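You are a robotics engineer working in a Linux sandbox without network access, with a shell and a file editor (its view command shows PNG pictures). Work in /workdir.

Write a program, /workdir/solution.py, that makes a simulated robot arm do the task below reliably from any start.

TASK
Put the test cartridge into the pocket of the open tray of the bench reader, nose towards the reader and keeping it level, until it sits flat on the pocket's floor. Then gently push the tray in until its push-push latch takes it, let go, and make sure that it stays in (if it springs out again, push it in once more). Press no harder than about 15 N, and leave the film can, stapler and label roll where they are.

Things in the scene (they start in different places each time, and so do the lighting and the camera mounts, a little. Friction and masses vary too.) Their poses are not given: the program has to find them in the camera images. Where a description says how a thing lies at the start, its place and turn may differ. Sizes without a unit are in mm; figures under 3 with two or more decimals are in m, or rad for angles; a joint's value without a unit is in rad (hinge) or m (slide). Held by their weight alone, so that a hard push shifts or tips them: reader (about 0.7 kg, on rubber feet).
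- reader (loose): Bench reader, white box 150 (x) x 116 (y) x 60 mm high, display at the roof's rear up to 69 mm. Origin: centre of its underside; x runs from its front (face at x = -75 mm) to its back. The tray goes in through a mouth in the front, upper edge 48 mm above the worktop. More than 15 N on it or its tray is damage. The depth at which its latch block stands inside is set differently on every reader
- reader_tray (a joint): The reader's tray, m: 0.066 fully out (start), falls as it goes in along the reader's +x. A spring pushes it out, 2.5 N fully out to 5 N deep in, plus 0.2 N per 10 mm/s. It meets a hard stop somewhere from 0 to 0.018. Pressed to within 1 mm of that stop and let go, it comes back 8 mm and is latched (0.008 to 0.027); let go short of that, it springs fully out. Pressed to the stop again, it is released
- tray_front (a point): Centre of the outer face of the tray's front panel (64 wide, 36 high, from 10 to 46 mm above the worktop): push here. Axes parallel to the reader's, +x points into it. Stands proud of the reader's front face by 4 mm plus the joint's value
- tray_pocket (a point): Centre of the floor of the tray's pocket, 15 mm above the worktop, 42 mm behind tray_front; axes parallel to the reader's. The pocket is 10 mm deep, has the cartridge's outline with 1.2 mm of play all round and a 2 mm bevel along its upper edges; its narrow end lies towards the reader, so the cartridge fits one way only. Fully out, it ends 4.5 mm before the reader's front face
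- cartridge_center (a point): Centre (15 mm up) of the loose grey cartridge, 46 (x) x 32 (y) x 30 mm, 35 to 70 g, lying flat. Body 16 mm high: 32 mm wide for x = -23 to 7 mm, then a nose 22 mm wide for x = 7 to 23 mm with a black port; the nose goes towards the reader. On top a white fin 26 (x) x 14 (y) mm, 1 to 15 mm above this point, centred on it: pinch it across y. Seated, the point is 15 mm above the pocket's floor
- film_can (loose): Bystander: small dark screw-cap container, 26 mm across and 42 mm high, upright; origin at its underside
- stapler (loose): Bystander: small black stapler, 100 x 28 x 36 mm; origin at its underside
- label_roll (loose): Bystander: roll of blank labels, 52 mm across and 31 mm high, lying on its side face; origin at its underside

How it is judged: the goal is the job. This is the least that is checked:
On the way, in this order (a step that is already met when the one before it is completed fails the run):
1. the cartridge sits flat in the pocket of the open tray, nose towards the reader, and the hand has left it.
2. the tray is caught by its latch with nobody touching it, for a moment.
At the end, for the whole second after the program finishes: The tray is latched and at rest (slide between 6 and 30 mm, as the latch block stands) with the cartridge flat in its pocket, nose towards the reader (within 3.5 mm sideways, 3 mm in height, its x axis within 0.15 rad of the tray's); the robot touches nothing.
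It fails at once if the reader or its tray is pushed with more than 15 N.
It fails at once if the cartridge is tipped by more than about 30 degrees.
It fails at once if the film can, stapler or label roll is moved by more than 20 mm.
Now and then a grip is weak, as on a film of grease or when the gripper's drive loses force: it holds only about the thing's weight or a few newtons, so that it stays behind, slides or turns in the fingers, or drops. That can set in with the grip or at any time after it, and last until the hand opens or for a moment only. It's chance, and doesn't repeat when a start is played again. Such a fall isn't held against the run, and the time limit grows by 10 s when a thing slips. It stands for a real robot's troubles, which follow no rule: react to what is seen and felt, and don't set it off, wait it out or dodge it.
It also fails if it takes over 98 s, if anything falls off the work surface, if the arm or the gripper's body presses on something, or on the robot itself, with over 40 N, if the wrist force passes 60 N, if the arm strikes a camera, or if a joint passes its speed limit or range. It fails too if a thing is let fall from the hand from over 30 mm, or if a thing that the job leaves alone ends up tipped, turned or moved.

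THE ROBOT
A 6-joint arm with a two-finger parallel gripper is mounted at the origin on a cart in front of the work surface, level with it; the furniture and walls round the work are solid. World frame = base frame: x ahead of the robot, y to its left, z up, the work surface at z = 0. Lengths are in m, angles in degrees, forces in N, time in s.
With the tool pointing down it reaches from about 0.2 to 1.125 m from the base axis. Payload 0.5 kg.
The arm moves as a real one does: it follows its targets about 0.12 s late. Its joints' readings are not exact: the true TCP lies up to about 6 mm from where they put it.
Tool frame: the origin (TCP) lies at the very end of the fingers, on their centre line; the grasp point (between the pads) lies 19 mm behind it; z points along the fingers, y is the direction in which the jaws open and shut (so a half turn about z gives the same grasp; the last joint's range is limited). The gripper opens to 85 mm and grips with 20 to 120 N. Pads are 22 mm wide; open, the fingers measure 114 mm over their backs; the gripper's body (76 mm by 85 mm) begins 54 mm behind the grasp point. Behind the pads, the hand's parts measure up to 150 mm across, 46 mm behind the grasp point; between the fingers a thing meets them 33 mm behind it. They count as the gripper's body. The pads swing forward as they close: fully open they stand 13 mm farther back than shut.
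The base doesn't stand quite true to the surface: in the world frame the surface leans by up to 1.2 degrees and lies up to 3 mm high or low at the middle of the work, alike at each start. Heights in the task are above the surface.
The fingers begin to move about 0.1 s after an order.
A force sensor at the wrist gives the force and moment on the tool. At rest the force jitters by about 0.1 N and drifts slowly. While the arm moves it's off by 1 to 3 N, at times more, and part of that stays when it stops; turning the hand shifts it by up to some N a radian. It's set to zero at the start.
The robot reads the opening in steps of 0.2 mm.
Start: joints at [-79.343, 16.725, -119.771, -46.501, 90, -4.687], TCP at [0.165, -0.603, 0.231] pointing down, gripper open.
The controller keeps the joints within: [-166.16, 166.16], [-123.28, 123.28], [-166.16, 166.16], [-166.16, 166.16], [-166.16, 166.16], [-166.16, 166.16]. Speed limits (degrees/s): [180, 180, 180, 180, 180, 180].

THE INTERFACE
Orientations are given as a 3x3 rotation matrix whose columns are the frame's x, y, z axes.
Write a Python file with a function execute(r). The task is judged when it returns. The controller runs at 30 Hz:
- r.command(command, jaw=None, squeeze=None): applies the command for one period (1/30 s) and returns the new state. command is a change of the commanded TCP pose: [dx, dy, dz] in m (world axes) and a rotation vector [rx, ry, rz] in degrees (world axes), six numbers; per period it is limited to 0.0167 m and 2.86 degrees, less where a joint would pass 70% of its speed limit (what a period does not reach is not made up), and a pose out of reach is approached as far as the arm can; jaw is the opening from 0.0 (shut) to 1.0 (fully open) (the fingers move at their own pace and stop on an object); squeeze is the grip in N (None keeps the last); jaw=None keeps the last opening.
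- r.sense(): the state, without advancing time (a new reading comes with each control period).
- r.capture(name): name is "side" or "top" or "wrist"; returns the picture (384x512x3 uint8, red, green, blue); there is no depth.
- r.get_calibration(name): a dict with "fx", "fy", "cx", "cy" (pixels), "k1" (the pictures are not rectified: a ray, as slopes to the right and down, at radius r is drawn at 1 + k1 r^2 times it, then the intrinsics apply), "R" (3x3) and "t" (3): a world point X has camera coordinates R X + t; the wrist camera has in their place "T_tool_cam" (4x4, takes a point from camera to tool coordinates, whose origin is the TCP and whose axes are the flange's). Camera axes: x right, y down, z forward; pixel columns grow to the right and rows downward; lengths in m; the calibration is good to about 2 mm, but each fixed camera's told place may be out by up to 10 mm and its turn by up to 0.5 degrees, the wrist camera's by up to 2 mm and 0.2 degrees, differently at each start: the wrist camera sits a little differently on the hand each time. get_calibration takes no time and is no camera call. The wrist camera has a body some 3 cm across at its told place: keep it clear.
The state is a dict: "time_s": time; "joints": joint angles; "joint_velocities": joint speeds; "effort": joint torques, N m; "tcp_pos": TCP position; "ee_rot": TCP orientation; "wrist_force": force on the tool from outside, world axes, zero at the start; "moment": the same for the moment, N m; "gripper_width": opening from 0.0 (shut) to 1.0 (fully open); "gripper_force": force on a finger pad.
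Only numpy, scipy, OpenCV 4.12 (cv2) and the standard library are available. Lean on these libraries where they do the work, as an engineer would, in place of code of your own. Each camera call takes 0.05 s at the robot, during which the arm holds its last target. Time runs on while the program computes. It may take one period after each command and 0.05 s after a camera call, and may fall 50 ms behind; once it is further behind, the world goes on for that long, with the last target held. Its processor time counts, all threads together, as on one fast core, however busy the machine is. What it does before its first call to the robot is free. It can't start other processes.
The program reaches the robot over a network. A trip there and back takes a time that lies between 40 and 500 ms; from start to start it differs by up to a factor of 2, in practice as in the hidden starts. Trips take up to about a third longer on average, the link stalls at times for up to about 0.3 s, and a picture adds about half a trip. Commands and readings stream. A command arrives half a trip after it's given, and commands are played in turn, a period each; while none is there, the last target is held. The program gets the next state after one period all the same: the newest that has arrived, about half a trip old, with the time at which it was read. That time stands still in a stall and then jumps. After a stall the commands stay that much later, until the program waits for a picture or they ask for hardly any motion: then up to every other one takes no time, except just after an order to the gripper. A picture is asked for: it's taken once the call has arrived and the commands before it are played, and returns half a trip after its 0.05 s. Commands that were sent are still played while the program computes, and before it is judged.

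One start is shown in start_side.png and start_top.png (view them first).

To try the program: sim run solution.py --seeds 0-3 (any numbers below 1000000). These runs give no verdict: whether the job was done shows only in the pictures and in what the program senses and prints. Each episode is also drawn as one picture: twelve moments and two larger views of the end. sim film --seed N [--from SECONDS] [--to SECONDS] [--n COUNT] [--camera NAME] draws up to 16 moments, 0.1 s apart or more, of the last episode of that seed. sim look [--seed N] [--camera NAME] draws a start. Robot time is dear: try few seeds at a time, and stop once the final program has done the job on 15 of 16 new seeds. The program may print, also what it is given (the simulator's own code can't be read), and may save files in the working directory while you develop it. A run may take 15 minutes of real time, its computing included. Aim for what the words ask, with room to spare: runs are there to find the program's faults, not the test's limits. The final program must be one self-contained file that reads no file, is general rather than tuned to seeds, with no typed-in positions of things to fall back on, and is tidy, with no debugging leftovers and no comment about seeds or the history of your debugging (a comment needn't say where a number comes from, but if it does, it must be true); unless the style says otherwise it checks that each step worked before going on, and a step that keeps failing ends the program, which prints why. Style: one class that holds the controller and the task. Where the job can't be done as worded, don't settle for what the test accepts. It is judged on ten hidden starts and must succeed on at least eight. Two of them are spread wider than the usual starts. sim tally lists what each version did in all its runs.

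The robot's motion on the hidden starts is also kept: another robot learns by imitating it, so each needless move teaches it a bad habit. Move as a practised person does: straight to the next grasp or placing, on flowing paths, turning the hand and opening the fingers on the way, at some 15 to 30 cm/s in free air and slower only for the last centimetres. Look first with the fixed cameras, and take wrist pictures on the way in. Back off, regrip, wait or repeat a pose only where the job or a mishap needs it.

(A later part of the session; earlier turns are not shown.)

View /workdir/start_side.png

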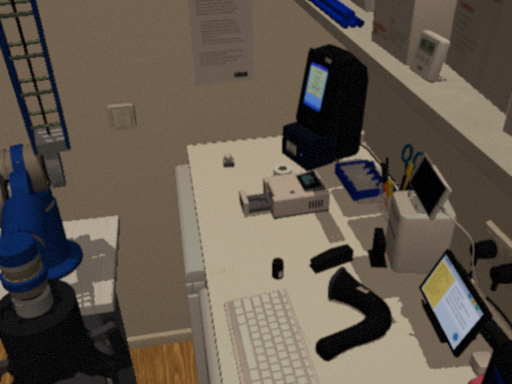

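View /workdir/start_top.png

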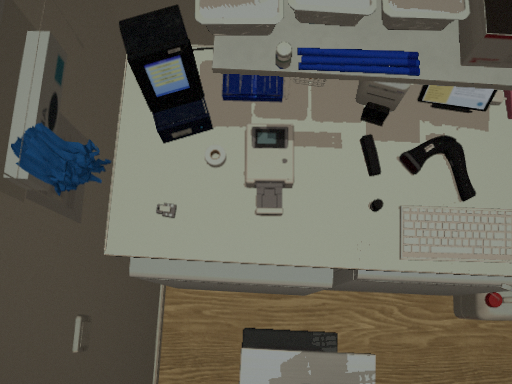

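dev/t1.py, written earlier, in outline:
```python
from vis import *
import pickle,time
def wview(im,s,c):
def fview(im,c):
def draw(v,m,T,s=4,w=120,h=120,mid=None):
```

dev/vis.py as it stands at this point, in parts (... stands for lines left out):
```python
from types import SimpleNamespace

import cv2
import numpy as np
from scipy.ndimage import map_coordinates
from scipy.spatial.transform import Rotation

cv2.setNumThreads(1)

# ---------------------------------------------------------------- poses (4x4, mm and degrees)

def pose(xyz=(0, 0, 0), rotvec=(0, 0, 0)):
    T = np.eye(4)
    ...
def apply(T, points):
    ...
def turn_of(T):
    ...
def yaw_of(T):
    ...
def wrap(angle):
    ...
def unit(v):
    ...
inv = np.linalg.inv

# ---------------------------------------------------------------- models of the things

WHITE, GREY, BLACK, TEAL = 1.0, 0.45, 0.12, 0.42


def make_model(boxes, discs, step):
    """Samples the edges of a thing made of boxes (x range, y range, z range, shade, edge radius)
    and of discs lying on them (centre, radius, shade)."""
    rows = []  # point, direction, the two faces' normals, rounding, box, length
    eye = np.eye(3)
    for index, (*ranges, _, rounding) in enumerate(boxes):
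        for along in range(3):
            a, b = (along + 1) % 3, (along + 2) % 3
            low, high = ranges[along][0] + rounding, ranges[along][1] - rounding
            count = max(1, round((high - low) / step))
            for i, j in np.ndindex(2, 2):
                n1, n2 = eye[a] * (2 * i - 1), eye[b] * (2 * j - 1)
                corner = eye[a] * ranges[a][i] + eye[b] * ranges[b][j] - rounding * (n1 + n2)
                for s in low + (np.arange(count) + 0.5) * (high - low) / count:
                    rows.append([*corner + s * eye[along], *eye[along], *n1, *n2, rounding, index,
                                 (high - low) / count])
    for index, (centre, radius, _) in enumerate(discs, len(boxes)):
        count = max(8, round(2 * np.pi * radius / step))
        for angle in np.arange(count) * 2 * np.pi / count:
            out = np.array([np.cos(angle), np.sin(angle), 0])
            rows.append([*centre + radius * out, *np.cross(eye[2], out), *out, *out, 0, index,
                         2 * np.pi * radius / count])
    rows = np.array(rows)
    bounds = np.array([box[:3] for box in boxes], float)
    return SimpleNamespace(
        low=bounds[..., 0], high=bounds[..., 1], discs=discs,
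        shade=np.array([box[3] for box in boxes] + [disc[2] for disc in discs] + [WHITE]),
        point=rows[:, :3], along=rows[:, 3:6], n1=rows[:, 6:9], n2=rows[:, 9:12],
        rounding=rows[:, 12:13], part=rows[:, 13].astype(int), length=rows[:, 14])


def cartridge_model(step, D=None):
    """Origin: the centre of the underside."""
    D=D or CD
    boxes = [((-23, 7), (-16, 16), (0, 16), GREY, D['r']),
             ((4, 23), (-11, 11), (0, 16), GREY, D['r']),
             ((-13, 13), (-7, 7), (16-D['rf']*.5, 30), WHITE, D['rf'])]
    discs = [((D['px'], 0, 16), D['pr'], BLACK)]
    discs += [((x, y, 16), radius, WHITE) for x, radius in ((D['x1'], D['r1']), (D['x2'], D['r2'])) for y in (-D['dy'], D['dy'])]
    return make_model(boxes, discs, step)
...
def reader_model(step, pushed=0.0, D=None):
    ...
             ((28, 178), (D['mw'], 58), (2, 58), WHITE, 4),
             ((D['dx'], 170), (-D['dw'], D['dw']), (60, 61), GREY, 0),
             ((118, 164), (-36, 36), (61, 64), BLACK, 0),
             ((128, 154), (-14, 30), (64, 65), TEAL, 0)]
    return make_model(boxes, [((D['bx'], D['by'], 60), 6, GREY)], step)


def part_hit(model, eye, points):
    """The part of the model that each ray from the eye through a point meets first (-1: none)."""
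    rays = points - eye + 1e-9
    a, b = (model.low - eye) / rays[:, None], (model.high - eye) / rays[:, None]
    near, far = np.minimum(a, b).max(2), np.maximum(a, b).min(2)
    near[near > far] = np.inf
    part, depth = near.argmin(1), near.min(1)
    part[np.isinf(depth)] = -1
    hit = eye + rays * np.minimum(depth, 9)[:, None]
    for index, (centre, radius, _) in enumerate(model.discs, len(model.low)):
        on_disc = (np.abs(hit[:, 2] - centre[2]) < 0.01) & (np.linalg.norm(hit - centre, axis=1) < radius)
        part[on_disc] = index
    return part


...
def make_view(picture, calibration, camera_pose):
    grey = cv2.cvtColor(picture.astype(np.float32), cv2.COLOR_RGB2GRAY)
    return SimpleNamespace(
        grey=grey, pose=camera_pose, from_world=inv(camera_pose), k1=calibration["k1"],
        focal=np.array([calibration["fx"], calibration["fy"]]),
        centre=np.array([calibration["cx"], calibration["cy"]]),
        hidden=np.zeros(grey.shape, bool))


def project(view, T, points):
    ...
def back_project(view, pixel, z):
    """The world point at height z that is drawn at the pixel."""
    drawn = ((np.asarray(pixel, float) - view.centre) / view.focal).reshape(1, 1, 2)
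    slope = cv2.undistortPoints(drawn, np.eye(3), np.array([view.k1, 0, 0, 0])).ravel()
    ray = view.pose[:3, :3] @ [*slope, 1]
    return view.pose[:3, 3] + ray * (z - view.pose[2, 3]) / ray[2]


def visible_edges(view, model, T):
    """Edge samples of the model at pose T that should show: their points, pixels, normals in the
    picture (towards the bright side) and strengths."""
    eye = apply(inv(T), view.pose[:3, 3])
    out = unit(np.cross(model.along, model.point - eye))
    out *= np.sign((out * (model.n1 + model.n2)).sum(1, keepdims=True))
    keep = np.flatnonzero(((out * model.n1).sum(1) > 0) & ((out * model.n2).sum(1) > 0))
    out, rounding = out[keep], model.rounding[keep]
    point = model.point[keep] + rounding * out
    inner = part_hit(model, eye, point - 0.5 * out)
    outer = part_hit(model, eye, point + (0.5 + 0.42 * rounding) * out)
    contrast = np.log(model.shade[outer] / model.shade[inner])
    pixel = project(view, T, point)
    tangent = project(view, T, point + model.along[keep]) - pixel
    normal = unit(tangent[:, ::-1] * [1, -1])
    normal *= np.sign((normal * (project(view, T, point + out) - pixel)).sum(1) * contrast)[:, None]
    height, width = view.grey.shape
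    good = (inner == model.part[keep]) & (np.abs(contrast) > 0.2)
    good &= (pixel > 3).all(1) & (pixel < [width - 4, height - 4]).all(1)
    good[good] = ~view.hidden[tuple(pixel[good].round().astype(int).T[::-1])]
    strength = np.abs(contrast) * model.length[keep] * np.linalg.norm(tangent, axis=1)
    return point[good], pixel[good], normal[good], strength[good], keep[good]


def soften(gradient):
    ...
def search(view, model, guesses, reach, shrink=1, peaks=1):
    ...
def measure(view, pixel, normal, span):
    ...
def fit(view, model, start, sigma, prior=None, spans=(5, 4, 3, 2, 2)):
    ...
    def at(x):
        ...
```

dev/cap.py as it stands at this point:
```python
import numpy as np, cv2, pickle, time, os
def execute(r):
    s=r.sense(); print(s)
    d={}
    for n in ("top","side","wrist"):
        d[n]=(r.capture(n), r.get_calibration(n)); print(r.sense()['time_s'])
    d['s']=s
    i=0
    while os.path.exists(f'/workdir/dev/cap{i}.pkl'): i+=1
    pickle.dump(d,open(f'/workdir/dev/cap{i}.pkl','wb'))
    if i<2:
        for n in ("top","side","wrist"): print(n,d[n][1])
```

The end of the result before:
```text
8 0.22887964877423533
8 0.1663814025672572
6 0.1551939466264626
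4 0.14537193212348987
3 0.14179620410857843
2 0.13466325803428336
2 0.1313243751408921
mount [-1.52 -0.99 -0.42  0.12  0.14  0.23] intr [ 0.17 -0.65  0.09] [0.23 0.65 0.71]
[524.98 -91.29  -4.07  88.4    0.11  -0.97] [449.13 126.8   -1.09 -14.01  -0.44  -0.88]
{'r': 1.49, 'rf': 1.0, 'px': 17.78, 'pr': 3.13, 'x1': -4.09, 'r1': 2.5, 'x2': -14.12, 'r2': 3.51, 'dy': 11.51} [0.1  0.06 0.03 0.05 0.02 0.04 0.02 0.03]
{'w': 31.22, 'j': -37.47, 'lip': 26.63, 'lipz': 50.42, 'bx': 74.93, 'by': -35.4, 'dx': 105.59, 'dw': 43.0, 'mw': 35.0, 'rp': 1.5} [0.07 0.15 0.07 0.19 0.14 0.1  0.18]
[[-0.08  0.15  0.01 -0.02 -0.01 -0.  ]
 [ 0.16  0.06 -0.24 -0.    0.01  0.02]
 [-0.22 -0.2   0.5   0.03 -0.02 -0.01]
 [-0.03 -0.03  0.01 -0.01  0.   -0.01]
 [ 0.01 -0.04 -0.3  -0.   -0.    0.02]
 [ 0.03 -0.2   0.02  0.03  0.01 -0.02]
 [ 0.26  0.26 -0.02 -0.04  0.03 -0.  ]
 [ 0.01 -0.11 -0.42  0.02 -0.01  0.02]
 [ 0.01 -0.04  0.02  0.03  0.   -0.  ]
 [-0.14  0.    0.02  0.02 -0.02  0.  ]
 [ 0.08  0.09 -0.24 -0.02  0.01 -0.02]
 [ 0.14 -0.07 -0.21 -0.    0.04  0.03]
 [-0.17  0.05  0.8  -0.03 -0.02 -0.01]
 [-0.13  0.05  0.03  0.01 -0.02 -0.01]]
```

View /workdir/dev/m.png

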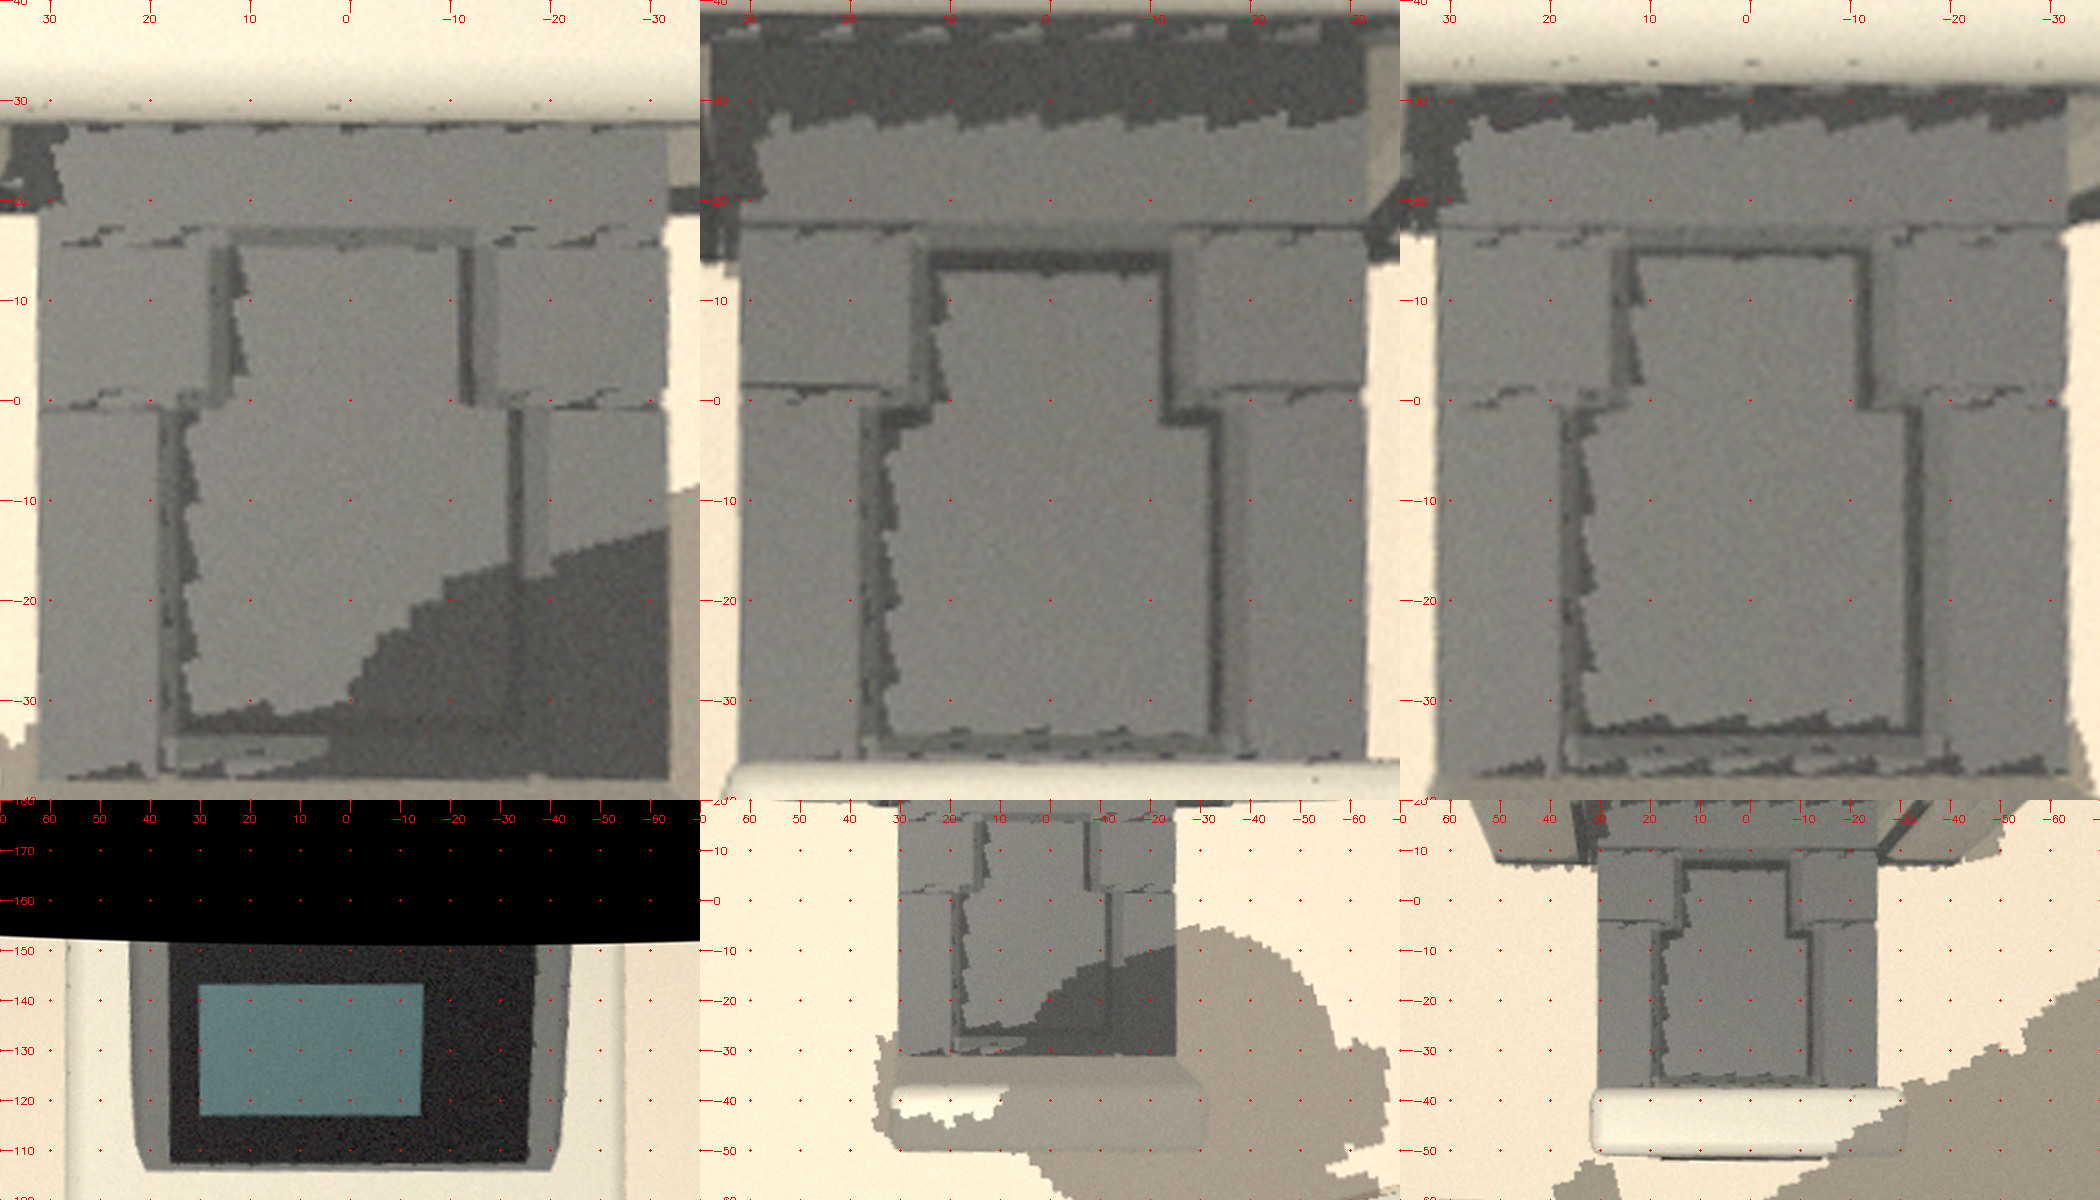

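```bash
cd /workdir/dev; python3 - <<'E'
s=open('vis.py').read()
a=s.index('def cartridge_model'); b=s.index('def part_hit')
s=s[:a]+'''def cartridge_model(step):
    """Origin: the centre of the underside."""
    boxes = [((-23, 7), (-16, 16), (0, 16), GREY, 1.5),
             ((3, 23), (-11, 11), (0, 16), GREY, 1.5),
             ((-13, 13), (-7, 7), (15.5, 30), WHITE, 1.0)]
    discs = [((17.8, 0, 16), 3.1, BLACK)]
    discs += [((x, y, 16), radius, WHITE) for x, radius in ((-4.1, 2.5), (-14.1, 3.5)) for y in (-11.5, 11.5)]
    return make_model(boxes, discs, step)


def reader_model(step, pushed=0.0):
    """Origin: on the worktop below the pocket's centre when the tray is fully out."""
    boxes = [((pushed - 28.2, pushed + 50), (-31.2, 31.2), (10, 25), GREY, 0),  # tray
             ((pushed - 42, pushed - 28.2), (-32, 32), (10, 46), WHITE, 1.5),  # its front panel
             ((35.9, 178), (-58, 58), (50.4, 60), WHITE, 2),  # roof
             ((28, 178), (-58, -35), (2, 58), WHITE, 4),  # cheeks
             ((28, 178), (35, 58), (2, 58), WHITE, 4),
             ((114.8, 165), (-43, 43), (60, 61), GREY, 0),  # display: housing, glass, screen
             ((117, 162), (-36, 36), (61, 63), BLACK, 0),
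             ((126, 152.5), (-14.5, 30.5), (63, 63.2), TEAL, 0)]
    return make_model(boxes, [((84.2, -35.4, 60), 6, GREY)], step)


'''+s[b:]
open('vis.py','w').write(s)
E
cd ..; for s in $(seq 100 139); do sim look --seed $s --camera top; done | tail -1; cd dev
cat > t2.py <<'E'
from t1 import *
import glob
np.set_printoptions(suppress=True,linewidth=150)
R4=reader_model(5); C=cartridge_model(3)
def find(v):
    mid=back_project(v,v.centre,0)
    f=search(v,R4,[pose(mid,(0,0,a)) for a in range(-60,61,8)],450,2)
    f2=search(v,R4,[f[0][1]@pose(rotvec=(0,0,a)) for a in range(-6,7,3)],15,1)
    R,q=fit(v,R4,f2[0][1],(10,10,.5,.1,.1,5),spans=(2,2))
    t=time.time()
    f=search(v,C,[pose(mid,(0,0,a)) for a in range(0,360,20)],450,1,peaks=3)
    places=[]
    for s,T in f:
        if all(np.linalg.norm(T[:3,3]-P[1][:3,3])>30 for P in places): places.append((s,T))
    t1=time.time()
    res=[search(v,C,[T@pose(rotvec=(0,0,a+b)) for a in (-20,-10,0,10,20) for b in (0,180)],10) for s,T in places[:3]]
    res.sort(key=lambda r:-r[0][0])
    T=res[0][0][1]; flip=[s for s,A in res[0] if abs(wrap(yaw_of(A)-yaw_of(T)))>90][0]
    print('reader',round(f2[0][0],2),round(q,2),show(R)[[0,1,3]],'cart',[round(p[0],2) for p in places[:3]],[round(r[0][0],2) for r in res],'flip',round(flip,2),show(T)[[0,1,3]],round(t1-t,2),round(time.time()-t1,2))
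    return R,T
caps=[pickle.load(open(f'cap{i}.pkl','rb'))['top'] for i in range(10)]
caps+=[(cv2.imread(f)[...,::-1],caps[0][1]) for f in sorted(glob.glob('../pics/look_*.png'),key=lambda f:int(f.split('_')[1][:-4]))[8:]]
ims=[]
for im,c in caps:
    v=fview(im,c); R,T=find(v); im=im[...,::-1].copy()
    im=cv2.convertScaleAbs(im,alpha=1.3)
    for A,L in ((R,140),(T,70)):
        a,b=project(v,A,[(0,0,20),(L,0,20)]).round().astype(int); cv2.line(im,tuple(((3*a+b)//4+(b-a)//6).tolist()),tuple(b.tolist()),(0,0,255),1)
    ims.append(im[70:280,100:440])
cv2.imwrite('m.png',np.vstack([np.hstack(ims[i:i+5]) for i in range(0,50,5)]))
E
python3 t2.py
```

View /workdir/dev/m.png

```text
picture: /workdir/pics/look_48.png
reader 0.74 0.83 [444.99 130.94 -14.3 ] cart [0.74, 0.53, 0.53] [0.89, 0.53, 0.52] flip 0.59 [529.88 -89.64  90.  ] 0.72 0.21
reader 0.7 0.82 [519.53 126.06  12.09] cart [0.59, 0.53, 0.51] [0.78, 0.5, 0.45] flip 0.55 [ 540.61 -125.5   150.  ] 0.63 0.15
reader 0.74 0.91 [525.06 100.47 -12.02] cart [0.78, 0.52, 0.49] [0.84, 0.54, 0.4] flip 0.55 [ 552.88 -102.02  -60.  ] 0.61 0.21
reader 0.73 0.84 [427.85 203.84 -12.43] cart [0.77, 0.54, 0.46] [0.86, 0.54, 0.46] flip 0.61 [ 503.12 -100.04  140.  ] 0.68 0.17
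reader 0.74 0.8 [519.78  56.93  -7.32] cart [0.63, 0.49, 0.48] [0.73, 0.5, 0.48] flip 0.52 [538.7  390.37 160.  ] 0.57 0.17
reader 0.74 0.87 [497.7   -1.45   1.87] cart [0.77, 0.52, 0.51] [0.83, 0.54, 0.46] flip 0.56 [ 452.19 -112.26   60.  ] 0.48 0.13
reader 0.74 0.85 [491.61  19.08  -3.77] cart [0.67, 0.53, 0.5] [0.71, 0.56, 0.5] flip 0.49 [538.76 267.2  -40.  ] 0.43 0.16
reader 0.75 0.87 [463.01 154.57   7.42] cart [0.66, 0.52, 0.47] [0.71, 0.53, 0.5] flip 0.45 [479.6  356.28  20.  ] 0.47 0.15
reader 0.74 0.88 [501.11 151.13  -7.93] cart [0.73, 0.52, 0.44] [0.78, 0.51, 0.47] flip 0.5 [ 539.65 -125.66 -120.  ] 0.72 0.18
reader 0.64 0.88 [539.88  51.87   7.5 ] cart [0.68, 0.51, 0.5] [0.75, 0.51, 0.47] flip 0.45 [485.99 323.93 -20.  ] 0.55 0.11
reader 0.65 0.7 [531.02  52.36  -7.14] cart [0.82, 0.5, 0.49] [0.83, 0.49, 0.42] flip 0.54 [ 487.68  306.66 -100.  ] 0.44 0.16
reader 0.71 0.58 [484.31 100.47   0.04] cart [0.78, 0.52, 0.51] [0.8, 0.52, 0.45] flip 0.59 [510.75 -15.03 120.  ] 0.5 0.12
reader 0.77 0.77 [557.18 136.36  -4.12] cart [0.65, 0.5, 0.49] [0.73, 0.52, 0.48] flip 0.47 [ 554.07 -160.36   20.  ] 0.44 0.12
reader 0.68 0.76 [499.39  86.37   9.93] cart [0.82, 0.55, 0.49] [0.9, 0.54, 0.44] flip 0.62 [ 404.02  193.88 -170.  ] 0.42 0.12
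reader 0.67 0.93 [535.58  75.4  -10.34] cart [0.63, 0.51, 0.49] [0.8, 0.53, 0.47] flip 0.49 [568.82 410.88  90.  ] 0.52 0.14
reader 0.74 0.82 [493.67 150.04   1.94] cart [0.6, 0.54, 0.47] [0.75, 0.53, 0.48] flip 0.49 [ 483.82 -111.99   50.  ] 0.52 0.14
reader 0.82 0.84 [505.55 179.09  -0.98] cart [0.75, 0.54, 0.49] [0.84, 0.53, 0.44] flip 0.64 [ 497.64  417.93 -140.  ] 0.42 0.13
reader 0.72 0.76 [508.11  -2.09   2.3 ] cart [0.6, 0.52, 0.5] [0.76, 0.53, 0.45] flip 0.49 [ 400.66  -92.69 -150.  ] 0.55 0.13
reader 0.75 0.86 [526.14  38.42  -5.36] cart [0.74, 0.52, 0.52] [0.83, 0.52, 0.51] flip 0.53 [ 527.28 -132.74 -120.  ] 0.42 0.11
reader 0.72 0.84 [532.48 109.88  -4.71] cart [0.69, 0.55, 0.47] [0.79, 0.56, 0.47] flip 0.54 [473.1  251.43  70.  ] 0.4 0.11
reader 0.78 0.75 [496.32  33.95  -2.06] cart [0.71, 0.53, 0.5] [0.82, 0.53, 0.49] flip 0.58 [531.74 389.99 180.  ] 0.41 0.13
reader 0.73 0.89 [525.75 -63.72   5.66] cart [0.78, 0.56, 0.54] [0.82, 0.66, 0.56] flip 0.65 [408.76 215.12  20.  ] 0.4 0.1
reader 0.72 0.83 [450.07 196.27 -16.67] cart [0.83, 0.5, 0.49] [0.84, 0.49, 0.49] flip 0.58 [454.01 298.77   0.  ] 0.52 0.16
reader 0.77 0.78 [503.03  74.64   0.83] cart [0.75, 0.52, 0.49] [0.82, 0.51, 0.46] flip 0.54 [ 574.07  -57.37 -140.  ] 0.48 0.14
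reader 0.76 0.85 [501.71  91.99   5.14] cart [0.65, 0.52, 0.47] [0.74, 0.52, 0.44] flip 0.49 [591.17 404.38 120.  ] 0.45 0.14
reader 0.75 0.85 [483.99  50.03   8.9 ] cart [0.6, 0.52, 0.51] [0.78, 0.53, 0.52] flip 0.48 [ 400.41 -135.17 -130.  ] 0.45 0.12
reader 0.65 0.8 [509.27  65.7   10.44] cart [0.8, 0.51, 0.49] [0.83, 0.52, 0.51] flip 0.56 [417.67  12.83  90.  ] 0.38 0.11
reader 0.8 0.77 [470.59 156.3   -5.2 ] cart [0.68, 0.55, 0.52] [0.78, 0.59, 0.54] flip 0.58 [544.73 -30.16 -70.  ] 0.37 0.11
reader 0.7 0.78 [541.81 115.36  -9.07] cart [0.7, 0.52, 0.47] [0.87, 0.52, 0.46] flip 0.61 [589.07  -4.76 110.  ] 0.45 0.1
reader 0.71 0.78 [462.98 215.85  -5.82] cart [0.65, 0.52, 0.48] [0.72, 0.53, 0.51] flip 0.45 [473.41 424.29 100.  ] 0.41 0.13
reader 0.62 0.82 [556.62  27.9    3.76] cart [0.71, 0.51, 0.48] [0.75, 0.5, 0.44] flip 0.47 [519.24 317.01 -20.  ] 0.54 0.11
reader 0.73 0.7 [508.69  27.39  10.36] cart [0.67, 0.53, 0.49] [0.85, 0.53, 0.52] flip 0.57 [ 464.5  -137.52 -170.  ] 0.55 0.16
reader 0.73 0.83 [531.05  56.93  -7.28] cart [0.8, 0.53, 0.48] [0.82, 0.53, 0.5] flip 0.55 [607.52 226.81  60.  ] 0.54 0.14
reader 0.72 0.81 [559.25 123.   -10.43] cart [0.75, 0.54, 0.46] [0.78, 0.54, 0.42] flip 0.55 [586.6   -4.71  40.  ] 0.5 0.16
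reader 0.7 0.8 [520.91  71.06   0.56] cart [0.7, 0.52, 0.48] [0.77, 0.53, 0.44] flip 0.57 [612.56 236.58 170.  ] 0.51 0.16
reader 0.73 0.83 [472.04 136.7   -9.79] cart [0.75, 0.53, 0.52] [0.84, 0.54, 0.53] flip 0.57 [481.56 -78.56  70.  ] 0.47 0.16
reader 0.71 0.92 [492.61 164.94  14.08] cart [0.67, 0.52, 0.49] [0.74, 0.53, 0.49] flip 0.52 [568.67 383.96 -70.  ] 0.43 0.18
reader 0.74 0.9 [514.33 119.6   11.61] cart [0.73, 0.53, 0.5] [0.84, 0.53, 0.53] flip 0.59 [423.03 321.91  50.  ] 0.53 0.15
reader 0.82 0.91 [534.15 115.35  -1.8 ] cart [0.7, 0.53, 0.48] [0.84, 0.55, 0.46] flip 0.59 [ 573.69  393.92 -150.  ] 0.47 0.12
reader 0.7 0.85 [477.37 101.3    8.89] cart [0.79, 0.52, 0.47] [0.91, 0.54, 0.46] flip 0.67 [584.07 -21.51 170.  ] 0.53 0.18
reader 0.7 0.81 [558.54  19.1   -2.32] cart [0.74, 0.51, 0.47] [0.79, 0.5, 0.44] flip 0.53 [420.65 355.23 -50.  ] 0.54 0.16
reader 0.68 0.73 [462.17 143.42 -11.29] cart [0.68, 0.5, 0.46] [0.76, 0.52, 0.42] flip 0.49 [509.77 398.94 110.  ] 0.52 0.15
reader 0.76 0.87 [505.09 122.08   8.26] cart [0.79, 0.54, 0.48] [0.87, 0.55, 0.47] flip 0.59 [482.76 268.28 -90.  ] 0.54 0.19
reader 0.79 0.8 [495.1  151.46   2.95] cart [0.78, 0.54, 0.5] [0.82, 0.54, 0.45] flip 0.55 [ 586.54  -21.57 -120.  ] 0.54 0.16
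reader 0.78 0.83 [507.39 134.54   8.26] cart [0.68, 0.56, 0.49] [0.85, 0.62, 0.55] flip 0.53 [475.69 337.56  30.  ] 0.55 0.16
reader 0.73 0.75 [502.99  57.79  12.52] cart [0.78, 0.53, 0.48] [0.78, 0.55, 0.4] flip 0.55 [523.89 254.58 -30.  ] 0.55 0.16
reader 0.73 0.79 [507.91 154.1   -5.87] cart [0.71, 0.55, 0.49] [0.75, 0.55, 0.53] flip 0.53 [419.52 -95.63  60.  ] 0.59 0.18
reader 0.76 0.88 [561.58  38.     4.36] cart [0.74, 0.5, 0.48] [0.86, 0.5, 0.44] flip 0.61 [ 612.44  214.74 -150.  ] 0.6 0.18
reader 0.74 0.81 [508.03  81.15  11.47] cart [0.69, 0.54, 0.5] [0.9, 0.54, 0.54] flip 0.63 [ 419.5  -100.35   90.  ] 0.52 0.15
reader 0.7 0.83 [396.34 218.21 -13.49] cart [0.72, 0.53, 0.52] [0.81, 0.56, 0.53] flip 0.54 [ 539.37 -159.72   40.  ] 0.46 0.13
```

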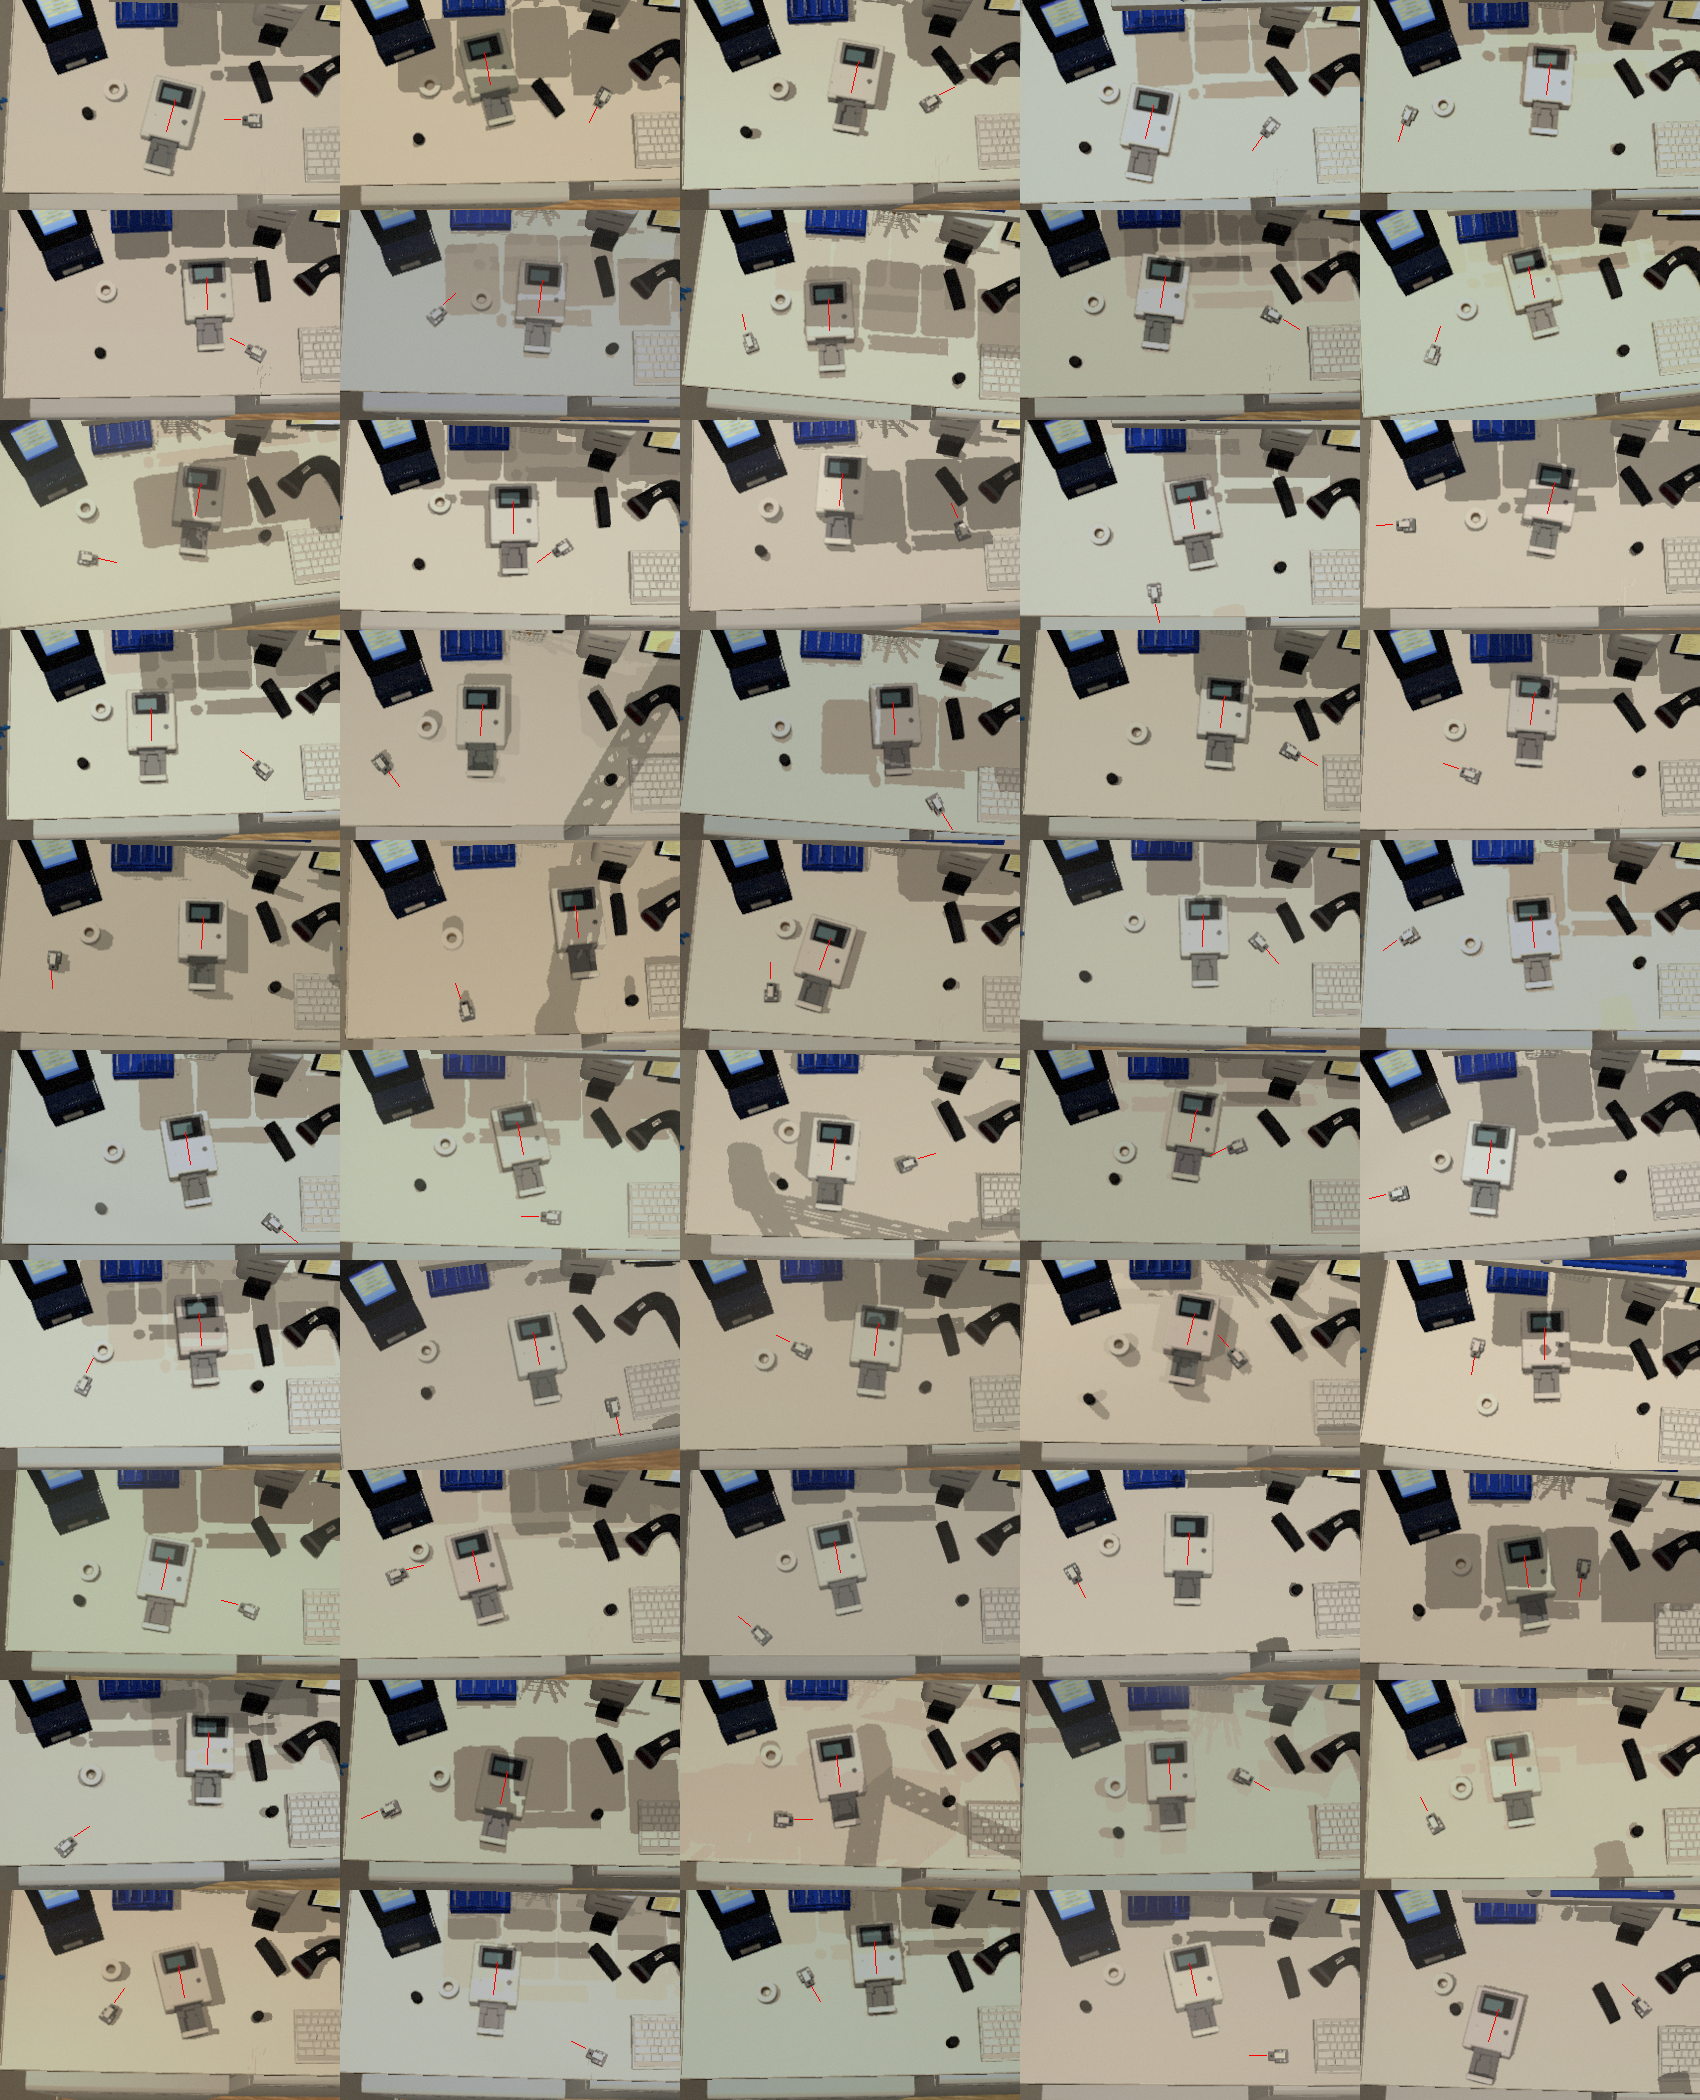

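```bash
cd /workdir/dev; python3 - <<'E'
s=open('vis.py').read()
s='''"""Loads the test cartridge into the bench reader's tray and latches the tray.

The top camera finds both things roughly; wrist pictures on the way in give their exact poses, by
fitting the edges of simple box models. The cartridge is set down and the tray pushed home by feel.
Lengths are in mm and angles in degrees. The hand frame is the tool frame with z up: its origin is
the TCP and the wrist camera sits on its +x side.
"""
'''+s
s=s.replace('from scipy.ndimage import map_coordinates','from scipy.ndimage import convolve1d, map_coordinates')
s=s.replace('''def cartridge_model(step):
    """Origin: the centre of the underside."""''','''def cartridge_model(step, on_tray=False):
    """Origin: the centre of the underside. On the tray, which is as grey, its outline doesn't show."""''')
s=s.replace('''WHITE, 1.0)]
    discs =''','''WHITE, 1.0)]
    if on_tray:
        boxes.append(((-45, 45), (-35, 35), (-1, 0), GREY, 0))
    discs =''')
s=s.replace('''    return make_model(boxes, discs, step)


def reader''','''    return make_model(boxes, discs, step, 3)


def reader''')
s=s.replace('''    if on_tray:
        boxes.append(((-45, 45), (-35, 35), (-1, 0), GREY, 0))
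''','').replace('make_model(boxes, discs, step, 3)','make_model(boxes, discs, step, GREY if on_tray else WHITE)')
s=s.replace('def make_model(boxes, discs, step):','def make_model(boxes, discs, step, ground=WHITE):').replace('for disc in discs] + [WHITE])','for disc in discs] + [ground])')
s=s.replace('''def visible_edges(''','''def hide(view, T, box):
    """Leaves the part of the picture that a box at pose T covers out of all fits."""
    corners = np.stack(np.meshgrid(*box), -1).reshape(-1, 3)
    cv2.fillConvexPoly(view.hidden, cv2.convexHull(project(view, T, corners).astype(np.int32)), 1)


def visible_edges(''')
s=s.replace('np.zeros(grey.shape, bool)','np.zeros(grey.shape, np.uint8)').replace('~view.hidden[tuple(pixel[good].round().astype(int).T[::-1])]','view.hidden[tuple(pixel[good].round().astype(int).T[::-1])] == 0')
s+='''

def turned(T, angles):
    return [T @ pose(rotvec=(0, 0, angle)) for angle in angles]


def tilt_of(T):
    return np.degrees(np.arccos(min(T[2, 2], 1.0)))


def levelled(T):
    return pose(T[:3, 3], (0, 0, yaw_of(T)))


# ---------------------------------------------------------------- the task

RATE = 30
JAW_RANGE = 85.0
FIN_WIDTH = 14.0
TOOL_TO_HAND = pose(rotvec=(180, 0, 0))
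SHOULDER_OFFSET = 51.0  # the arm's plane passes the base axis at this distance
WRIST_LIMIT = 163.0  # of the last joint, with a margin
TURN_SPEED = 80.0
GRIP = pose((0, 0, 19.5))  # the hand in the cartridge's frame
CARRY_HEIGHT = 75.0  # of the cartridge's underside: above the reader and the bystanders
POCKET_FLOOR, POCKET_RIM = 15.0, 25.0
TRAY_FRONT, TRAY_TRAVEL, DEEPEST_SLACK = -42.0, 66.0, 18.0


class Failure(Exception):
    """The job can't go on."""


class CartridgeLoader:
    def __init__(self, robot):
        self.robot = robot
'''
open('head.py','w').write(s[:s.index('# ---------------------------------------------------------------- the task')])
E
cat > task.py <<'E'
# ---------------------------------------------------------------- the task

RATE = 30
JAW_RANGE = 85.0
FIN_WIDTH = 14.0
TOOL_TO_HAND = pose(rotvec=(180, 0, 0))
SHOULDER_OFFSET = 51.0  # the arm's plane passes the base axis at this distance
WRIST_LIMIT = 163.0  # of the last joint, with a margin
TURN_SPEED = 80.0
GRIP = pose((0, 0, 19.5))  # the hand in the cartridge's frame
CARRY_HEIGHT = 75.0  # of the cartridge's underside: above the reader and the bystanders
POCKET_FLOOR, POCKET_RIM = 15.0, 25.0
TRAY_FRONT, TRAY_TRAVEL = -42.0, 66.0
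STOP_RANGE = 18.0  # the tray's hard stop lies within this last part of its travel


class Failure(Exception):
    """The job can't go on."""


class CartridgeLoader:
    def __init__(self, robot):
        self.robot = robot
        self.cartridge_far, self.reader_far = cartridge_model(3), reader_model(5)
        self.cartridge_near, self.reader_near = cartridge_model(1.2), reader_model(2)
        self.cartridge_on_tray = cartridge_model(1.2, on_tray=True)
        self.state = robot.sense()
        self.target = None  # commanded hand pose: x, y, z, yaw (not wrapped), pitch, roll
        self.opening, self.squeeze = JAW_RANGE, 40.0
        self.reader = None  # pose of the reader

    # ------------------------------------------------------------ sensing

    def hand(self):
        T = pose(self.state["tcp_pos"] * 1000)
        T[:3, :3] = self.state["ee_rot"]
        return T @ TOOL_TO_HAND

    def width(self):
        return self.state["gripper_width"] * JAW_RANGE

    def holding(self):
        return FIN_WIDTH - 3 < self.width() < FIN_WIDTH + 4

    def look_from_top(self):
        picture, calibration = self.robot.capture("top"), self.robot.get_calibration("top")
        self.state = self.robot.sense()
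        from_world = pose(calibration["t"] * 1000)
        from_world[:3, :3] = calibration["R"]
        return make_view(picture, calibration, inv(from_world))

    def look(self):
        """A wrist picture, with the fingers masked."""
        self.hold(0.13)
        picture, calibration = self.robot.capture("wrist"), self.robot.get_calibration("wrist")
        self.state = self.robot.sense()
        mount = np.array(calibration["T_tool_cam"])
        mount[:3, 3] *= 1000
        view = make_view(picture, calibration, self.hand() @ TOOL_TO_HAND @ mount)
        half = self.width() / 2
        for side in (-1, 1):
            hide(view, self.hand(), ((-13, 13), (side * (half - 2), side * (half + 10)), (-2, 45)))
            hide(view, self.hand(), ((-14, 14), (side * (half + 4), side * (half + 18)), (15, 45)))
        hide(view, self.hand(), ((-20, 20), (-75, 75), (45, 70)))
        return view

    # ------------------------------------------------------------ motion

    @staticmethod
    def orientation(target):
        return Rotation.from_euler("ZYX", target[3:], degrees=True)

    def commanded(self):
        return pose(self.target[:3], self.orientation(self.target).as_rotvec(degrees=True))

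    def target_for(self, T):
        """The target for the hand pose T, with a yaw that the last joint reaches. In the few degrees
        that it doesn't, the nearest yaw will do: the closing jaws square the cartridge up."""
        x, y, z = T[:3, 3]
        yaw, pitch, roll = Rotation.from_matrix(T[:3, :3]).as_euler("ZYX", degrees=True)
        base = np.degrees(np.arctan2(y, x) - np.arcsin(SHOULDER_OFFSET / np.hypot(x, y)))
        twist = wrap(yaw - base)
        if self.target is not None:
            nearest = self.target[3] + wrap(yaw - self.target[3]) - base
            twist = nearest if abs(nearest) < WRIST_LIMIT + 24 else twist
        return np.array([x, y, z, base + np.clip(twist, -WRIST_LIMIT, WRIST_LIMIT), pitch, roll])

    def step(self, target):
        turn = self.orientation(target) * self.orientation(self.target).inv()
        self.state = self.robot.command(
            np.r_[(target[:3] - self.target[:3]) / 1000, turn.as_rotvec(degrees=True)],
            jaw=self.opening / JAW_RANGE, squeeze=self.squeeze)
        self.target = np.array(target)

    def hold(self, seconds):
        for _ in range(round(seconds * RATE)):
            self.step(self.target)

    def move(self, *legs, blend=0.5, abort=None):
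        """Flows through the legs, each a hand pose and a speed, rounding the corners over `blend` seconds.
        Comes to a stop early and returns False if abort() comes true."""
        path = [self.target]
        for T, speed in legs:
            goal = self.target_for(T)
            change = goal - path[-1]
            seconds = max(np.linalg.norm(change[:3]) / speed, np.linalg.norm(change[3:]) / TURN_SPEED)
            path += list(np.linspace(path[-1], goal, int(seconds * RATE) + 2)[1:])
        window = np.hanning(2 * round(blend * RATE / 2) + 3)[1:-1]
        path = np.pad(path, ((len(window) // 2,) * 2, (0, 0)), mode="edge")
        for target in convolve1d(path, window / window.sum(), axis=0, mode="nearest")[1:]:
            velocity = target - self.target
            self.step(target)
            if abort and abort():
                for share in np.linspace(1, 0, 7)[1:]:
                    self.step(self.target + share * velocity)
                return False
        return True

    def set_jaws(self, opening):
        """Waits until the fingers have moved and come to rest."""
        self.opening = opening
        first, recent = self.width(), {}
        for _ in range(2 * RATE):
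            self.step(self.target)
            recent[self.state["time_s"]] = self.width()
            last = list(recent.values())[-4:]
            if abs(self.width() - opening) < 1.5 or (abs(last[-1] - first) > 2 and np.ptp(last) < 0.3):
                return

    def creep(self, direction, distance, speed, felt):
        """Advances until felt(travel, push) comes true for a fresh reading, where push is the force against
        the motion and travel is where it was read. Waits while the link stalls. Returns the travel or None."""
        start, sent, stale, spare = self.target[:3].copy(), 0.0, 0, round(0.7 * RATE)
        while spare:
            before = self.state["time_s"]
            if stale < 2:
                spare -= sent >= distance
                sent = min(sent + speed(sent) / RATE, distance)
            self.step(np.r_[start + sent * direction, self.target[3:]])
            stale = stale + 1 if self.state["time_s"] == before else 0
            travel = (self.hand()[:3, 3] - start) @ direction
            if not stale and felt(travel, -self.state["wrist_force"] @ direction):
                return travel
        return None

    # ------------------------------------------------------------ finding things

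    def find_reader_from_top(self, view):
        middle = pose(back_project(view, view.centre, 0))
        _, T = search(view, self.reader_far, turned(middle, range(-56, 57, 8)), 450, shrink=2)[0]
        score, T = search(view, self.reader_far, turned(T, range(-6, 7, 3)), 15)[0]
        if score < 0.45:
            return None
        return levelled(fit(view, self.reader_far, T, (10, 10, 0.1, 0.1, 0.1, 5), spans=(2, 2))[0])

    def find_cartridge_from_top(self, view):
        middle = pose(back_project(view, view.centre, 0))
        places = []
        for _, T in search(view, self.cartridge_far, turned(middle, range(0, 360, 20)), 480, peaks=3):
            if all(np.linalg.norm(T[:3, 3] - other[:3, 3]) > 30 for other in places):
                places.append(T)
        guesses = [T for place in places[:3] for T in turned(place, (-20, -10, 0, 10, 20, 170, 180, 190))]
        score, T = search(view, self.cartridge_far, guesses, 10)[0]
        return T if score > 0.6 else None

    def find_cartridge(self, view, guesses, reach):
        """The cartridge lying flat near one of the guesses, or None."""
        found = search(view, self.cartridge_far, guesses, reach, shrink=2)
        if not found:
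            return None
        T, quality = fit(view, self.cartridge_near, found[0][1], (20, 20, 10, 1, 1, 10))
        print('cart', found[0][0], quality, T[:3,3], yaw_of(T), tilt_of(T))
        return levelled(T) if quality > 0.55 else None

    def find_reader(self, view):
        """Updates the reader's pose from a wrist picture of its open tray."""
        found = search(view, self.reader_far, turned(levelled(self.reader), (-3, 0, 3)), 35, shrink=2)
        T, quality = fit(view, self.reader_near, found[0][1], (20, 20, 10, 0.7, 0.7, 10))
        print('reader', found[0][0], quality, T[:3,3], yaw_of(T), T[:2,2]*57.3)
        if quality > 0.6:
            self.reader = T
        return quality > 0.6

    def find_held(self, view):
        """The cartridge between the fingers, or None."""
        nominal = self.hand() @ inv(GRIP)
        _, T = search(view, self.cartridge_near, [nominal], 10)[0]
        T, quality = fit(view, self.cartridge_near, T, (5, 3, 3, 0.5, 3, 1), prior=nominal)
        d=inv(nominal)@T
        print('held', quality, d[:3,3], turn_of(d))
        return T if quality > 0.55 else None

    # ------------------------------------------------------------ steps

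    def pick(self, rough):
        self.opening = 34.0
        self.move((rough @ pose((-25, 0, 90)), 280))
        cartridge = self.find_cartridge(self.look(), turned(rough, (-10, 0, 10, 170, 180, 190)), 40)
        self.reader = pose(cartridge[:3, 3] - rough[:3, 3]) @ self.reader
        self.move((cartridge @ pose((0, 0, 24)) @ GRIP, 160), (cartridge @ GRIP, 70), blend=0.4)
        self.set_jaws(0.0)
        print('grip', self.width(), self.state['gripper_force'])

    def place(self):
        lift = self.commanded()
        lift[2, 3] = self.reader[2, 3] + CARRY_HEIGHT + GRIP[2, 3]
        self.move((lift, 180), (levelled(self.reader) @ pose((-50, 0, CARRY_HEIGHT)) @ GRIP, 240))
        view = self.look()
        held = self.find_held(view)
        hide(view, held, ((-25, 25), (-18, 18), (0, 30)))
        self.find_reader(view)
        grip = inv(held) @ self.hand()
        self.move((self.reader @ pose((0, 0, 60)) @ grip, 150), (self.reader @ pose((0, 0, POCKET_RIM + 4)) @ grip, 80), blend=0.4)
        self.hold(0.3)
        zero = self.state['wrist_force'][2]
        t = self.creep(-self.reader[:3, 2], 16, lambda s: 12 if s < 11 else 3, lambda travel, push: push - zero > 4)
        print('touch', t)
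        self.hold(0.5)
        self.set_jaws(30.0)

    def pusher(self, x, z=27.0):
        """The hand pose that puts the front edge of the fingertips at x, z in the reader's frame."""
        return self.reader @ pose((x, 0, z), (0, -10, 0)) @ pose((-11, 0, 0))

    def close_tray(self):
        up = pose((0, 0, 32)) @ self.commanded()
        self.move((up, 150), (self.pusher(TRAY_FRONT - 14, 64), 200), (self.pusher(TRAY_FRONT - 12), 150), blend=0.4)
        self.opening, self.squeeze = 1.0, 20.0
        view = self.look()
        old=self.reader
        self.find_reader(view)
        T, q = fit(view, self.cartridge_on_tray, self.reader @ pose((0, 0, POCKET_FLOOR)), (3, 3, 5, 3, 3, 5))
        d = inv(self.reader) @ T
        print('seated', q, d[:3, 3], turn_of(d), (inv(old)@self.reader)[:3,3])
        self.set_jaws(1.0)
        zero = -self.state['wrist_force'] @ self.reader[:3, 0]
        t = self.creep(self.reader[:3, 0], 12 + TRAY_TRAVEL + 2, lambda s: 30 if s < 56 else 4, lambda travel, push: push - zero > 8)
        print('stop', t)
        self.hold(0.5)
        self.move((self.commanded() @ pose((-25, 0, 0)), 30))
        self.look()

    def run(self):
        view = self.look_from_top()
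        self.target = self.target_for(self.hand())
        self.reader, rough = self.find_reader_from_top(view), self.find_cartridge_from_top(view)
        self.pick(rough)
        self.place()
        self.close_tray()


def execute(r):
    try:
        CartridgeLoader(r).run()
    except Failure as failure:
        print(f"Stopped: {failure}")
E
cat > wrap.py <<'E'


_execute = execute
def execute(r):
    import pickle, os, traceback
    np.set_printoptions(suppress=True, precision=2, linewidth=160)
    log = dict(states=[], pics=[], cmds=[])
    class P:
        def command(s, c, jaw=None, squeeze=None):
            st = r.command(c, jaw=jaw, squeeze=squeeze); log['states'].append(st); log['cmds'].append(np.r_[c, jaw]); return st
        def sense(s): return r.sense()
        def get_calibration(s, n): return r.get_calibration(n)
        def capture(s, n):
            im = r.capture(n); log['pics'].append((n, im, r.sense(), r.get_calibration(n), len(log['states']))); return im
    try: _execute(P())
    except Exception: print(traceback.format_exc())
    os.makedirs('/workdir/dev/logs', exist_ok=True)
    i = len(os.listdir('/workdir/dev/logs')); pickle.dump(log, open(f'/workdir/dev/logs/{i}.pkl', 'wb')); print('log', i)
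E
cat head.py task.py wrap.py > run.py; cd ..; sim run dev/run.py --seeds 0-1; python3 -c "import matplotlib; print(matplotlib.__version__)"
```

```text
seed 0: ran (27.81 s, 0.3 s of it while the program computed)
  peaks (forces smoothed over 0.04 s; joint_speed as a share of its limit): {'wrist_N': 9.12, 'joint_speed': 0.54}
  printed:
    cart 0.7781145572662354 0.8958333333333334 [526.17 -92.61  -4.72] 88.61064884133513 0.7763281938144553
    grip 12.501170960187354 42.250240445137024
    held 0.9733333333333334 [ 0.8  -0.89 -0.49] [ 0.03 -1.41  0.05]
    reader 0.5583596229553223 0.9016393442622951 [439.72 128.66   0.3 ] -13.921878400296642 [-0.61 -0.09]
    touch 13.73785327304655
    reader 0.3781992197036743 0.8198198198198198 [435.66 129.81  -1.58] -13.674322170725205 [-0.11 -0.44]
    seated 0.3355263157894737 [ 1.09 -2.97  8.14] [-3.22 -1.3   0.13] [-4.24  0.13 -1.84]
    stop None
    log 1
seed 1: ran (11.02 s, 0.23 s of it while the program computed)
  peaks (forces smoothed over 0.04 s; joint_speed as a share of its limit): {'wrist_N': 3.34, 'joint_speed': 0.5}
  printed:
    cart 0.6907879710197449 0.9833333333333333 [ 550.44 -144.3    -5.82] 148.95490351410933 1.0332116780010177
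    grip 12.501170960187354 41.97811424732208
    held 0.2328767123287671 [-4.85  4.52 -0.22] [-0.04  0.3   0.2 ]
    Traceback (most recent call last):
      File "/workdir/dev/run.py", line 547, in execute
        try: _execute(P())
             ~~~~~~~~^^^^^
      File "/workdir/dev/run.py", line 530, in execute
        CartridgeLoader(r).run()
        ~~~~~~~~~~~~~~~~~~~~~~^^
      File "/workdir/dev/run.py", line 524, in run
        self.place()
        ~~~~~~~~~~^^
      File "/workdir/dev/run.py", line 486, in place
        hide(view, held, ((-25, 25), (-18, 18), (0, 30)))
        ~~~~^^^^^^^^^^^^^^^^^^^^^^^^^^^^^^^^^^^^^^^^^^^^^
      File "/workdir/dev/run.py", line 153, in hide
        cv2.fillConvexPoly(view.hidden, cv2.convexHull(project(view, T, corners).astype(np.int32)), 1)
                                                       ~~~~~~~^^^^^^^^^^^^^^^^^^
      File "/workdir/dev/run.py", line 136, in project
        seen = apply(view.from_world @ T, points)
                     ~~~~~~~~~~~~~~~~^~~
    ValueError: matmul: Input operand 1 does not have enough dimensions (has 0, gufunc core with signature (n?,k),(k,m?)->(n?,m?) requires 1)
    
    log 0
seed 0 drawn, picture: /workdir/pics/film_13_0.png
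seed 1 drawn, picture: /workdir/pics/film_13_1.png
2 run
Traceback (most recent call last):
  File "<string>", line 1, in <module>
    import matplotlib; print(matplotlib.__version__)
    ^^^^^^^^^^^^^^^^^
ModuleNotFoundError: No module named 'matplotlib'
```

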